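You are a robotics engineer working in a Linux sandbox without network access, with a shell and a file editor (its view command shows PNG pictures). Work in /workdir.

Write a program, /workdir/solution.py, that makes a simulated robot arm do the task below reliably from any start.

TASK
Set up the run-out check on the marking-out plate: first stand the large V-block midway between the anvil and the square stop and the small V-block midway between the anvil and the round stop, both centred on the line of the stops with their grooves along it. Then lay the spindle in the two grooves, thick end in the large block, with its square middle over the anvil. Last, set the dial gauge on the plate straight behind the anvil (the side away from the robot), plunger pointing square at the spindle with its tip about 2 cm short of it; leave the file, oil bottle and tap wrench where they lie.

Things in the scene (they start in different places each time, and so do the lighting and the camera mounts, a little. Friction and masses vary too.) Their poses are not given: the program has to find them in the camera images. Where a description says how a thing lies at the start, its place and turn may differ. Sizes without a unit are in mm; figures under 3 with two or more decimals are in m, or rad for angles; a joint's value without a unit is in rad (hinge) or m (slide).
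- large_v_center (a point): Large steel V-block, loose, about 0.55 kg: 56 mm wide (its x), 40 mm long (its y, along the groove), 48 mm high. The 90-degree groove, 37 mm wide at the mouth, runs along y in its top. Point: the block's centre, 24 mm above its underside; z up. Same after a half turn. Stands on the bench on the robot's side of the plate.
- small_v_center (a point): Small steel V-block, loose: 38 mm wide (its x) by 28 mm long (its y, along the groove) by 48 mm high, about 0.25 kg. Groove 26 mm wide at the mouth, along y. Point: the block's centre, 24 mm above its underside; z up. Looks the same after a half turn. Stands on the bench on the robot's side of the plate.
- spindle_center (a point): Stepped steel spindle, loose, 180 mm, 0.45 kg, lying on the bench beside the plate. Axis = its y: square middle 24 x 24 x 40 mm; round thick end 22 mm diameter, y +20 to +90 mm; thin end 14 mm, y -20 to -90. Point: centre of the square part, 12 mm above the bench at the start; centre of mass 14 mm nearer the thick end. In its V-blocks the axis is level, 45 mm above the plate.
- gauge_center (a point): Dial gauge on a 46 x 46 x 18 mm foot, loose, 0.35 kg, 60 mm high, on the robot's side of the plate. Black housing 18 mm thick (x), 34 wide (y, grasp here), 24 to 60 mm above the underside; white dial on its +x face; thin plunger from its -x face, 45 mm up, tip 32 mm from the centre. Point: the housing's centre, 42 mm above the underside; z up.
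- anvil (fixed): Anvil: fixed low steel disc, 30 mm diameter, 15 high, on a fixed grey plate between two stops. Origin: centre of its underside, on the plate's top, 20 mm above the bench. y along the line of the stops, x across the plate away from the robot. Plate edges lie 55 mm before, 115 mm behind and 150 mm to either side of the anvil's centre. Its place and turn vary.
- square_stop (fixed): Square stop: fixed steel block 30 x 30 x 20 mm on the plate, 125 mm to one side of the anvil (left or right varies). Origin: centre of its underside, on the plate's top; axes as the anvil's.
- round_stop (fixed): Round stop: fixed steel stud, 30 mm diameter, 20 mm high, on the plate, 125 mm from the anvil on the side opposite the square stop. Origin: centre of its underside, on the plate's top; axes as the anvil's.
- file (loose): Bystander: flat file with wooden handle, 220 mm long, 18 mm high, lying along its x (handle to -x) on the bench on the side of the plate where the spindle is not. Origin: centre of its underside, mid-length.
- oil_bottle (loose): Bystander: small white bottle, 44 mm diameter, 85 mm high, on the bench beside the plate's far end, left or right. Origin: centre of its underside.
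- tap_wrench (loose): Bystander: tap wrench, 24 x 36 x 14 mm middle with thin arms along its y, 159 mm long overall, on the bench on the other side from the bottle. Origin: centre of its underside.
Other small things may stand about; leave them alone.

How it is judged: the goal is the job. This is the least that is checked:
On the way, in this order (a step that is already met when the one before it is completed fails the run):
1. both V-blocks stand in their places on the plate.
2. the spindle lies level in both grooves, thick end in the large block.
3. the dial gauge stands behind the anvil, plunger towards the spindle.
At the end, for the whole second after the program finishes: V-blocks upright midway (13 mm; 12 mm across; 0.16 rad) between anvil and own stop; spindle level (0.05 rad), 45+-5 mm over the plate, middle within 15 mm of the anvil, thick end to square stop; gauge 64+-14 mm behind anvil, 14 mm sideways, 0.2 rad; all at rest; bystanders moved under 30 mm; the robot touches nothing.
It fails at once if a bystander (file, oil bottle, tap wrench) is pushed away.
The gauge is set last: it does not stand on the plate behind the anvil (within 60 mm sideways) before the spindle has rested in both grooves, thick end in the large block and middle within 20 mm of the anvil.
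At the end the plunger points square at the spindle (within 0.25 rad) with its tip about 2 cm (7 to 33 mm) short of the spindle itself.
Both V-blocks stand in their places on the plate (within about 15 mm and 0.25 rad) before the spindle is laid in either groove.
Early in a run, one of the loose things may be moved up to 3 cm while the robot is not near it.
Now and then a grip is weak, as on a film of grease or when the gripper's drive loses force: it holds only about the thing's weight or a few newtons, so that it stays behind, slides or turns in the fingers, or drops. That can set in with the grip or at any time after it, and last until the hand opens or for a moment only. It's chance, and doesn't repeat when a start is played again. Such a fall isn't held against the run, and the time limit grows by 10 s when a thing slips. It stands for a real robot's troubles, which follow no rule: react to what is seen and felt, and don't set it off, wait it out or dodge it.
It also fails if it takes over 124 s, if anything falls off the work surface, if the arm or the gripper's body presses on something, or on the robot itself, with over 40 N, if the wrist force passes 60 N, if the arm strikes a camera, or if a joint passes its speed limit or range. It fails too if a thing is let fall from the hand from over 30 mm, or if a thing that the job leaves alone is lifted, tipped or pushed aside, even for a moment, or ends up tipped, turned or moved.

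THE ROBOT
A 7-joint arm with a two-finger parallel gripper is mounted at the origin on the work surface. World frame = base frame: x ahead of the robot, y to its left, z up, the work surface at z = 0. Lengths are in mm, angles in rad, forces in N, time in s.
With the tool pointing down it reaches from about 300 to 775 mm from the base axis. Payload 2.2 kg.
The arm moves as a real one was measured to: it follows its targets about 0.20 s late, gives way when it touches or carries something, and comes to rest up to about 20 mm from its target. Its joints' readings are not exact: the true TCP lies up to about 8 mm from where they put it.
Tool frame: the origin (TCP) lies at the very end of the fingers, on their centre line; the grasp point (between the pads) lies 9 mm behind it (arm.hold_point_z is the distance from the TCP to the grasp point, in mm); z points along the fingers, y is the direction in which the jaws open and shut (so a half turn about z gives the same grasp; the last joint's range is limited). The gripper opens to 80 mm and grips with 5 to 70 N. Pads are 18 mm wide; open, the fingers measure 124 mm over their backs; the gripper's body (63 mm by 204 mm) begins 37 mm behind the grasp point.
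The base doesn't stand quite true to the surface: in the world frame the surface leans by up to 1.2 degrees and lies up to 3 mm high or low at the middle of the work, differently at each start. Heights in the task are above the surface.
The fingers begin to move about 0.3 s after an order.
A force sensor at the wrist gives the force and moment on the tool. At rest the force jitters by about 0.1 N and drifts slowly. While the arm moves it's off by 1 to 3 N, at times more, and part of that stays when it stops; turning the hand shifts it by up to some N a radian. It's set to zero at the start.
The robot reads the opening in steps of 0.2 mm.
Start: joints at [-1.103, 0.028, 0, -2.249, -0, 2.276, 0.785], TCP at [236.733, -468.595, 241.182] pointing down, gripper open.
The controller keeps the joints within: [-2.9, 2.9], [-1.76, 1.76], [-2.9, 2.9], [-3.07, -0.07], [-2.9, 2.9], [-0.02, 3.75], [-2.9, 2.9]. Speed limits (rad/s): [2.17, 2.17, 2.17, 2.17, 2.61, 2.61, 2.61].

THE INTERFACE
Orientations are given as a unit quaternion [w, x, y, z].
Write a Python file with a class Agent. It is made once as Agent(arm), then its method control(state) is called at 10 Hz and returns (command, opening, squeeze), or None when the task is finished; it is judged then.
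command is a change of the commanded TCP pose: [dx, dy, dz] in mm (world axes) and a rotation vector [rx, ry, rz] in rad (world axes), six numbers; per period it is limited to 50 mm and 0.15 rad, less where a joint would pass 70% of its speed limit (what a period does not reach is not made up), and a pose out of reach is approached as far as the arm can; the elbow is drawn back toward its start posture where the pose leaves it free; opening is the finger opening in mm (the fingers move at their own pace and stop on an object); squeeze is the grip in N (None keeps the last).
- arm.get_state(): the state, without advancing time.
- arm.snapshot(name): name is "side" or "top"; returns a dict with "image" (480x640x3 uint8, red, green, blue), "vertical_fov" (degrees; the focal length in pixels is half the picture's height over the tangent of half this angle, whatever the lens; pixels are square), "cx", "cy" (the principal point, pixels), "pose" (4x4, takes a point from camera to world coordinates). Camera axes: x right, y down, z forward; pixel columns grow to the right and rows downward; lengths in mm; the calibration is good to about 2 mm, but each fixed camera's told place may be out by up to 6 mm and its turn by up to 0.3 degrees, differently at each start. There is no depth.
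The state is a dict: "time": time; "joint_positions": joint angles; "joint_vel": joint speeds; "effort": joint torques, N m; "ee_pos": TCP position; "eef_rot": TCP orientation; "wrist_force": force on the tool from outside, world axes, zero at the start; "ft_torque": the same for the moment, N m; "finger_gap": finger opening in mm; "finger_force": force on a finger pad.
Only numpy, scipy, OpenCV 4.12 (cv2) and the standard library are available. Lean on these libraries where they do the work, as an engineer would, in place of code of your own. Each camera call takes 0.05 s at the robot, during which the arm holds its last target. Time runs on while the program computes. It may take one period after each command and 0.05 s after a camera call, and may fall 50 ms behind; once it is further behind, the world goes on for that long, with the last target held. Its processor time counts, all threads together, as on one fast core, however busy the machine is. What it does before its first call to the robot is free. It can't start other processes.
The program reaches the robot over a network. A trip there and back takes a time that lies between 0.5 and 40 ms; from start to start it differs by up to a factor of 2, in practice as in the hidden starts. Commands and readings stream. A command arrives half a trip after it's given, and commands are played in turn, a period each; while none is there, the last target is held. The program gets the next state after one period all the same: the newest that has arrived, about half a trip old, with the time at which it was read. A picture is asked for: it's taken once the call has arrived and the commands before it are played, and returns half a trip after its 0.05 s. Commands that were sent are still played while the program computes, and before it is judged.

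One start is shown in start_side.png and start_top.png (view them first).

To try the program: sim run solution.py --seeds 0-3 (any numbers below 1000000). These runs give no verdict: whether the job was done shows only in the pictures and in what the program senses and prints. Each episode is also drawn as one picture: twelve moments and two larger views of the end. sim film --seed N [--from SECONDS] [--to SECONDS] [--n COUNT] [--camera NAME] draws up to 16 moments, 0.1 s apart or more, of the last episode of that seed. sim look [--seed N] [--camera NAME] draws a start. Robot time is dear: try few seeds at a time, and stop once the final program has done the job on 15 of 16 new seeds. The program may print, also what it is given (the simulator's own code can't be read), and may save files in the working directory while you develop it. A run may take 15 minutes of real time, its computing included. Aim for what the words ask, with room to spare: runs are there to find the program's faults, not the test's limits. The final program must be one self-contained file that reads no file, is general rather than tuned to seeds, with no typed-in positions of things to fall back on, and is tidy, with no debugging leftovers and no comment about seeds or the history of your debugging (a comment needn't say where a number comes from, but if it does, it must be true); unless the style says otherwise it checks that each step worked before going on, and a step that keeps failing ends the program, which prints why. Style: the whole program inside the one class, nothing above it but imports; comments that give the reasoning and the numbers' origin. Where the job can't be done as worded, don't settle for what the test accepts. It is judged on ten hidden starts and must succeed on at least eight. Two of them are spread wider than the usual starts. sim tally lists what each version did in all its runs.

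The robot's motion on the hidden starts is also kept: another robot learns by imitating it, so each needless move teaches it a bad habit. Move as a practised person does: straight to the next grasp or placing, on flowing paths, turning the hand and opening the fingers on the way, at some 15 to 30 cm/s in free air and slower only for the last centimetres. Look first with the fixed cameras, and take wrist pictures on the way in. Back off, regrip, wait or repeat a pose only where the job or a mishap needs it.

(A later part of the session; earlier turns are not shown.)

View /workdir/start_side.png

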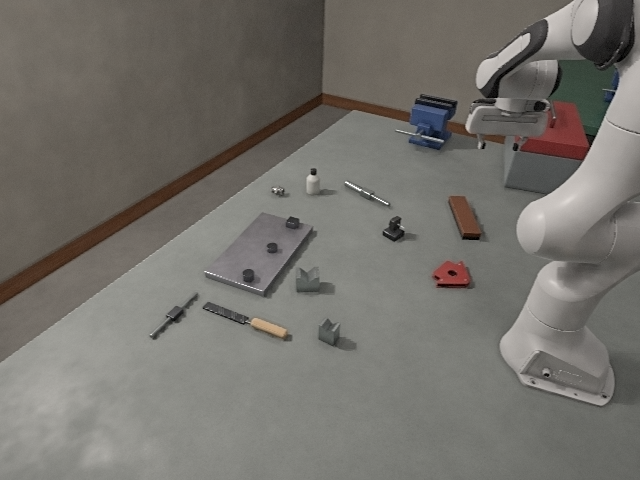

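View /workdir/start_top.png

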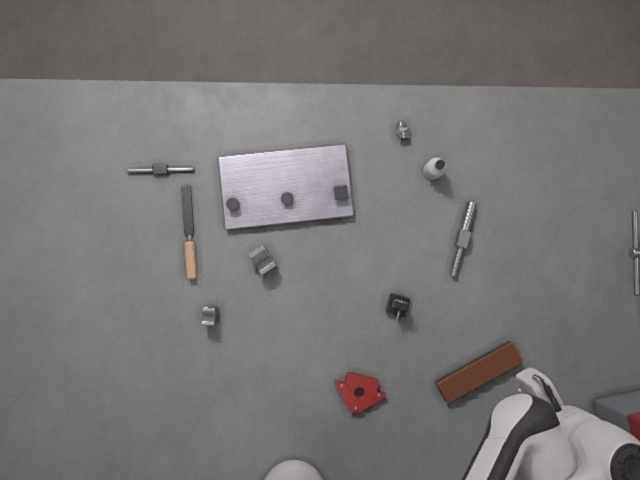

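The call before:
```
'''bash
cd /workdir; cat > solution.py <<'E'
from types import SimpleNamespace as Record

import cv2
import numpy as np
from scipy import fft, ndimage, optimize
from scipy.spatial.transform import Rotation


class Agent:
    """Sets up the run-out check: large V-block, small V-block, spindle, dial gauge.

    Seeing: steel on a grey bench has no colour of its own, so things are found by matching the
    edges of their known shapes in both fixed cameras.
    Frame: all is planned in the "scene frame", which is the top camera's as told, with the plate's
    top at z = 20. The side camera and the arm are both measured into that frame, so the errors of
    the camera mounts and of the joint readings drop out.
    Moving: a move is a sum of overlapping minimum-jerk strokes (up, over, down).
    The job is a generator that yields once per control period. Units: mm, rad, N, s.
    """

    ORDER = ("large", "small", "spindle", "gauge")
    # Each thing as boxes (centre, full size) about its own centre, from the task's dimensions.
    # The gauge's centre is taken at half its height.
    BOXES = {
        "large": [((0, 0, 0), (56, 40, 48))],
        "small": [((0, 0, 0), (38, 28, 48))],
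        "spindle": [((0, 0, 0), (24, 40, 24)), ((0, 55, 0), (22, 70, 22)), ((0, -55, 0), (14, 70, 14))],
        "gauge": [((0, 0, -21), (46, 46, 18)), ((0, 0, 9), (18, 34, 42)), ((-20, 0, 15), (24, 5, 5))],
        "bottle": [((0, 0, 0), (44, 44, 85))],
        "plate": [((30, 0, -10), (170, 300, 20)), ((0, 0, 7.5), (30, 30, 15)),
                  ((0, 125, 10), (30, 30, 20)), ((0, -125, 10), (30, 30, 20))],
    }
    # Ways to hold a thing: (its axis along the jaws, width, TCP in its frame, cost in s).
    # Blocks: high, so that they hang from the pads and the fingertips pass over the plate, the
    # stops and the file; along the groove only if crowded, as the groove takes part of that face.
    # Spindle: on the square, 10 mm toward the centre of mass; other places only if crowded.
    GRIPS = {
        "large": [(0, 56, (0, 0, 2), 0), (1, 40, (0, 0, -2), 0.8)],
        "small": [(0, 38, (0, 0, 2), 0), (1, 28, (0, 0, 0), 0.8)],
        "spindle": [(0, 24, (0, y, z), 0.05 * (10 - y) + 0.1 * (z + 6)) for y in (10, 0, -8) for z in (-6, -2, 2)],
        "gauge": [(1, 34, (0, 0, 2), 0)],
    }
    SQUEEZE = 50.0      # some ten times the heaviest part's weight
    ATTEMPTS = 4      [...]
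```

```text
0 1.23s thick 1.0 bottle 1 | la (0, -1, 1) op80 room 25 | sm (0, -1, 0) op62 room 27 | sp (0, 1, 0) op48 room 22 | ga (0, -1, 0) op58 room 26 reach 742
1 1.21s thick 1.0 bottle 1 | la (0, -1, 0) op80 room 26 | sm (0, -1, 0) op62 room 26 | sp (0, 1, 0) op48 room 22 | ga (0, -1, 0) op58 room 26 reach 728
2 1.20s thick 1.0 bottle 0 | la (0, -1, 0) op80 room 12 | sm (0, 1, 1) op62 room 25 | sp (0, 1, 0) op48 room 22 | ga (0, -1, 0) op58 room 26 reach 769
3 1.10s thick 1.0 bottle 1 | la (0, -1, 1) op80 room 26 | sm (0, -1, 0) op62 room 25 | sp (0, 1, 0) op48 room 22 | ga (0, -1, 0) op58 room 26 reach 691
4 0.97s thick 1.0 bottle 1 | la (0, -1, 0) op80 room 26 | sm (0, -1, 0) op62 room 17 | sp (0, 1, 0) op48 room 22 | ga (0, -1, 0) op58 room 26 reach 731
5 0.89s thick 1.0 bottle 1 | la (0, 1, 1) op80 room 25 | sm (0, -1, 0) op62 room 11 | sp (0, 1, 0) op48 room 22 | ga (0, -1, 0) op58 room 26 reach 751
6 0.90s thick 1.0 bottle 1 | la (0, 1, 1) op80 room 26 | sm (0, -1, 0) op62 room 26 | sp (0, 1, 0) op48 room 22 | ga (0, -1, 0) op58 room 26 reach 758
7 0.87s thick 1.0 bottle 1 | la (0, -1, 0) op80 room 27 | sm (0, 1, 1) op62 room 25 | sp (0, 1, 0) op48 room 22 | ga (0, -1, 0) op58 room 26 reach 680
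8 0.75s thick 1.0 bottle 1 | la (0, -1, 0) op80 room 26 | sm (1, 1, 1) op52 room 8 | sp (0, 1, 0) op48 room 22 | ga (0, -1, 0) op58 room 26 reach 724
9 0.73s thick 1.0 bottle 1 | la (0, 1, 1) op80 room 26 | sm (0, -1, 0) op62 room 26 | sp (0, 1, 0) op48 room 22 | ga (0, -1, 0) op58 room 26 reach 727
10 0.78s thick 1.0 bottle 1 | la (0, -1, 0) op80 room 17 | sm (0, -1, 0) op62 room 26 | sp (0, 1, 0) op48 room 22 | ga (0, -1, 0) op58 room 26 reach 654
11 0.83s thick 1.0 bottle 1 | la (0, -1, 0) op80 room 26 | sm (0, 1, 1) op62 room 26 | sp (0, 1, 0) op48 room 23 | ga (0, -1, 0) op58 room 26 reach 657
12 0.84s thick 1.0 bottle 1 | la (0, -1, 0) op80 room 25 | sm (0, 1, 1) op62 room 27 | sp (0, 1, 0) op48 room 22 | ga (0, -1, 0) op58 room 26 reach 664
13 0.79s thick 1.0 bottle 1 | la (0, 1, 1) op80 room 14 | sm (0, -1, 0) op62 room 25 | sp (0, 1, 0) op48 room 23 | ga (0, -1, 0) op58 room 26 reach 678
14 0.74s thick 1.0 bottle 1 | la (0, -1, 0) op80 room 26 | sm (0, 1, 1) op62 room 26 | sp (0, 1, 0) op48 room 22 | ga (0, -1, 0) op58 room 26 reach 753
15 0.76s thick 1.0 bottle 1 | la (0, -1, 0) op80 room 18 | sm (0, -1, 0) op62 room 25 | sp (0, 1, 0) op48 room 18 | ga (0, -1, 0) op58 room 26 reach 730
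16 0.78s thick 1.0 bottle 1 | la (0, -1, 0) op80 room 26 | sm (0, -1, 0) op62 room 26 | sp (0, 1, 0) op48 room 23 | ga (0, -1, 0) op58 room 26 reach 746
17 0.94s thick 1.0 bottle 1 | la (0, 1, 1) op80 room 27 | sm (0, -1, 0) op62 room 25 | sp (0, 1, 0) op48 room 22 | ga (0, -1, 0) op58 room 26 reach 729
18 0.76s thick 1.0 bottle 1 | la (0, -1, 0) op80 room 26 | sm (0, -1, 0) op62 room 26 | sp (0, 1, 0) op48 room 22 | ga (0, -1, 0) op58 room 26 reach 731
19 0.80s thick 1.0 bottle 1 | la (0, -1, 1) op80 room 12 | sm (0, -1, 0) op62 room 25 | sp (0, 1, 0) op48 room 22 | ga (0, -1, 0) op58 room 26 reach 756
20 0.76s thick 1.0 bottle 1 | la (0, 1, 1) op80 room 27 | sm (0, -1, 0) op62 room 25 | sp (0, 1, 0) op48 room 22 | ga (0, -1, 0) op58 room 26 reach 759
21 1.00s thick 1.0 bottle 1 | la (0, 1, 0) op80 room 26 | sm (0, -1, 0) op62 room 26 | sp (0, 1, 0) op48 room 23 | ga (0, -1, 0) op58 room 26 reach 656
22 1.07s thick 1.0 bottle 1 | la (0, -1, 0) op80 room 26 | sm (0, -1, 0) op62 room 26 | sp (0, 1, 0) op48 room 22 | ga (0, -1, 0) op58 room 26 reach 706
23 0.89s thick 1.0 bottle 1 | la (0, -1, 1) op80 room 26 | sm (0, -1, 0) op62 room 26 | sp (0, 1, 0) op48 room 23 | ga (0, -1, 0) op58 room 26 reach 671
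24 0.76s thick 1.0 bottle 1 | la (0, -1, 0) op80 room 25 | sm (1, 1, 1) op52 room 8 | sp (0, 1, 0) op48 room 22 | ga (0, -1, 0) op58 room 26 reach 746
25 0.79s thick 1.0 bottle 1 | la (0, -1, 1) op80 room 26 | sm (0, -1, 0) op62 room 26 | sp (0, 1, 0) op48 room 17 | ga (0, -1, 0) op58 room 26 reach 759
26 0.77s thick 1.0 bottle 1 | la (0, 1, 1) op80 room 26 | sm (0, -1, 0) op62 room 26 | sp (0, 1, 0) op48 room 23 | ga (0, -1, 0) op58 room 26 reach 714
27 0.87s thick 0.9 bottle 1 | la (0, -1, 0) op80 room 26 | sm (0, -1, 0) op62 room 26 | sp (0, 1, 0) op48 room 23 | ga (0, -1, 0) op58 room 26 reach 750
28 0.80s thick 1.0 bottle 1 | la (0, -1, 1) op80 room 26 | sm (0, -1, 0) op62 room 26 | sp (0, 1, 0) op48 room 22 | ga (0, -1, 0) op58 room 26 reach 750
29 0.78s thick 0.9 bottle 0 | la (0, -1, 0) op80 room 18 | sm (0, -1, 0) op62 room 10 | sp (0, 1, 0) op48 room 22 | ga (0, -1, 0) op58 room 26 reach 622
30 0.84s thick 1.0 bottle 1 | la (0, 1, 1) op80 room 27 | sm (0, -1, 0) op62 room 25 | sp (0, 1, 0) op48 room 22 | ga (0, -1, 0) op58 room 26 reach 626
31 0.76s thick 1.0 bottle 1 | la (0, -1, 0) op80 room 26 | sm (0, -1, 0) op62 room 26 | sp (0, 1, 0) op48 room 22 | ga (0, -1, 0) op58 room 26 reach 690
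32 0.78s thick 0.9 bottle 1 | la (0, -1, 0) op80 room 26 | sm (0, -1, 0) op62 room 26 | sp (0, 1, 0) op48 room 23 | ga (0, -1, 0) op58 room 26 reach 762
33 0.84s thick 1.0 bottle 1 | la (0, 1, 1) op80 room 26 | sm (0, -1, 0) op62 room 26 | sp (0, 1, 0) op48 room 23 | ga (0, -1, 0) op58 room 26 reach 726
34 1.02s thick 1.0 bottle 1 | la (0, 1, 1) op80 room 25 | sm (0, 1, 1) op62 room 26 | sp (0, 1, 0) op48 room 23 | ga (0, -1, 0) op58 room 26 reach 727
35 1.03s thick 1.0 bottle 1 | la (0, -1, 0) op80 room 26 | sm (0, -1, 0) op62 room 26 | sp (0, 1, 0) op48 room 22 | ga (0, -1, 0) op58 room 26 reach 725
36 0.89s thick 1.0 bottle 1 | la (0, -1, 0) op80 room 12 | sm (0, -1, 0) op62 room 8 | sp (0, 1, 0) op48 room 22 | ga (0, -1, 0) op58 room 26 reach 709
37 0.85s thick 1.0 bottle 1 | la (0, 1, 1) op80 room 24 | sm (0, 1, 1) op62 room 25 | sp (0, 1, 0) op48 room 23 | ga (0, -1, 0) op58 room 26 reach 707
38 0.93s thick 1.0 bottle 1 | la (0, 1, 0) op80 room 25 | sm (0, 1, 1) op62 room 27 | sp (0, 1, 0) op48 room 15 | ga (0, -1, 0) op58 room 26 reach 670
39 1.21s thick 1.0 bottle 1 | la (0, -1, 0) op80 room 25 | sm (0, -1, 0) op62 room 27 | sp (0, 1, 0) op48 room 22 | ga (0, -1, 0) op58 room 26 reach 642
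```

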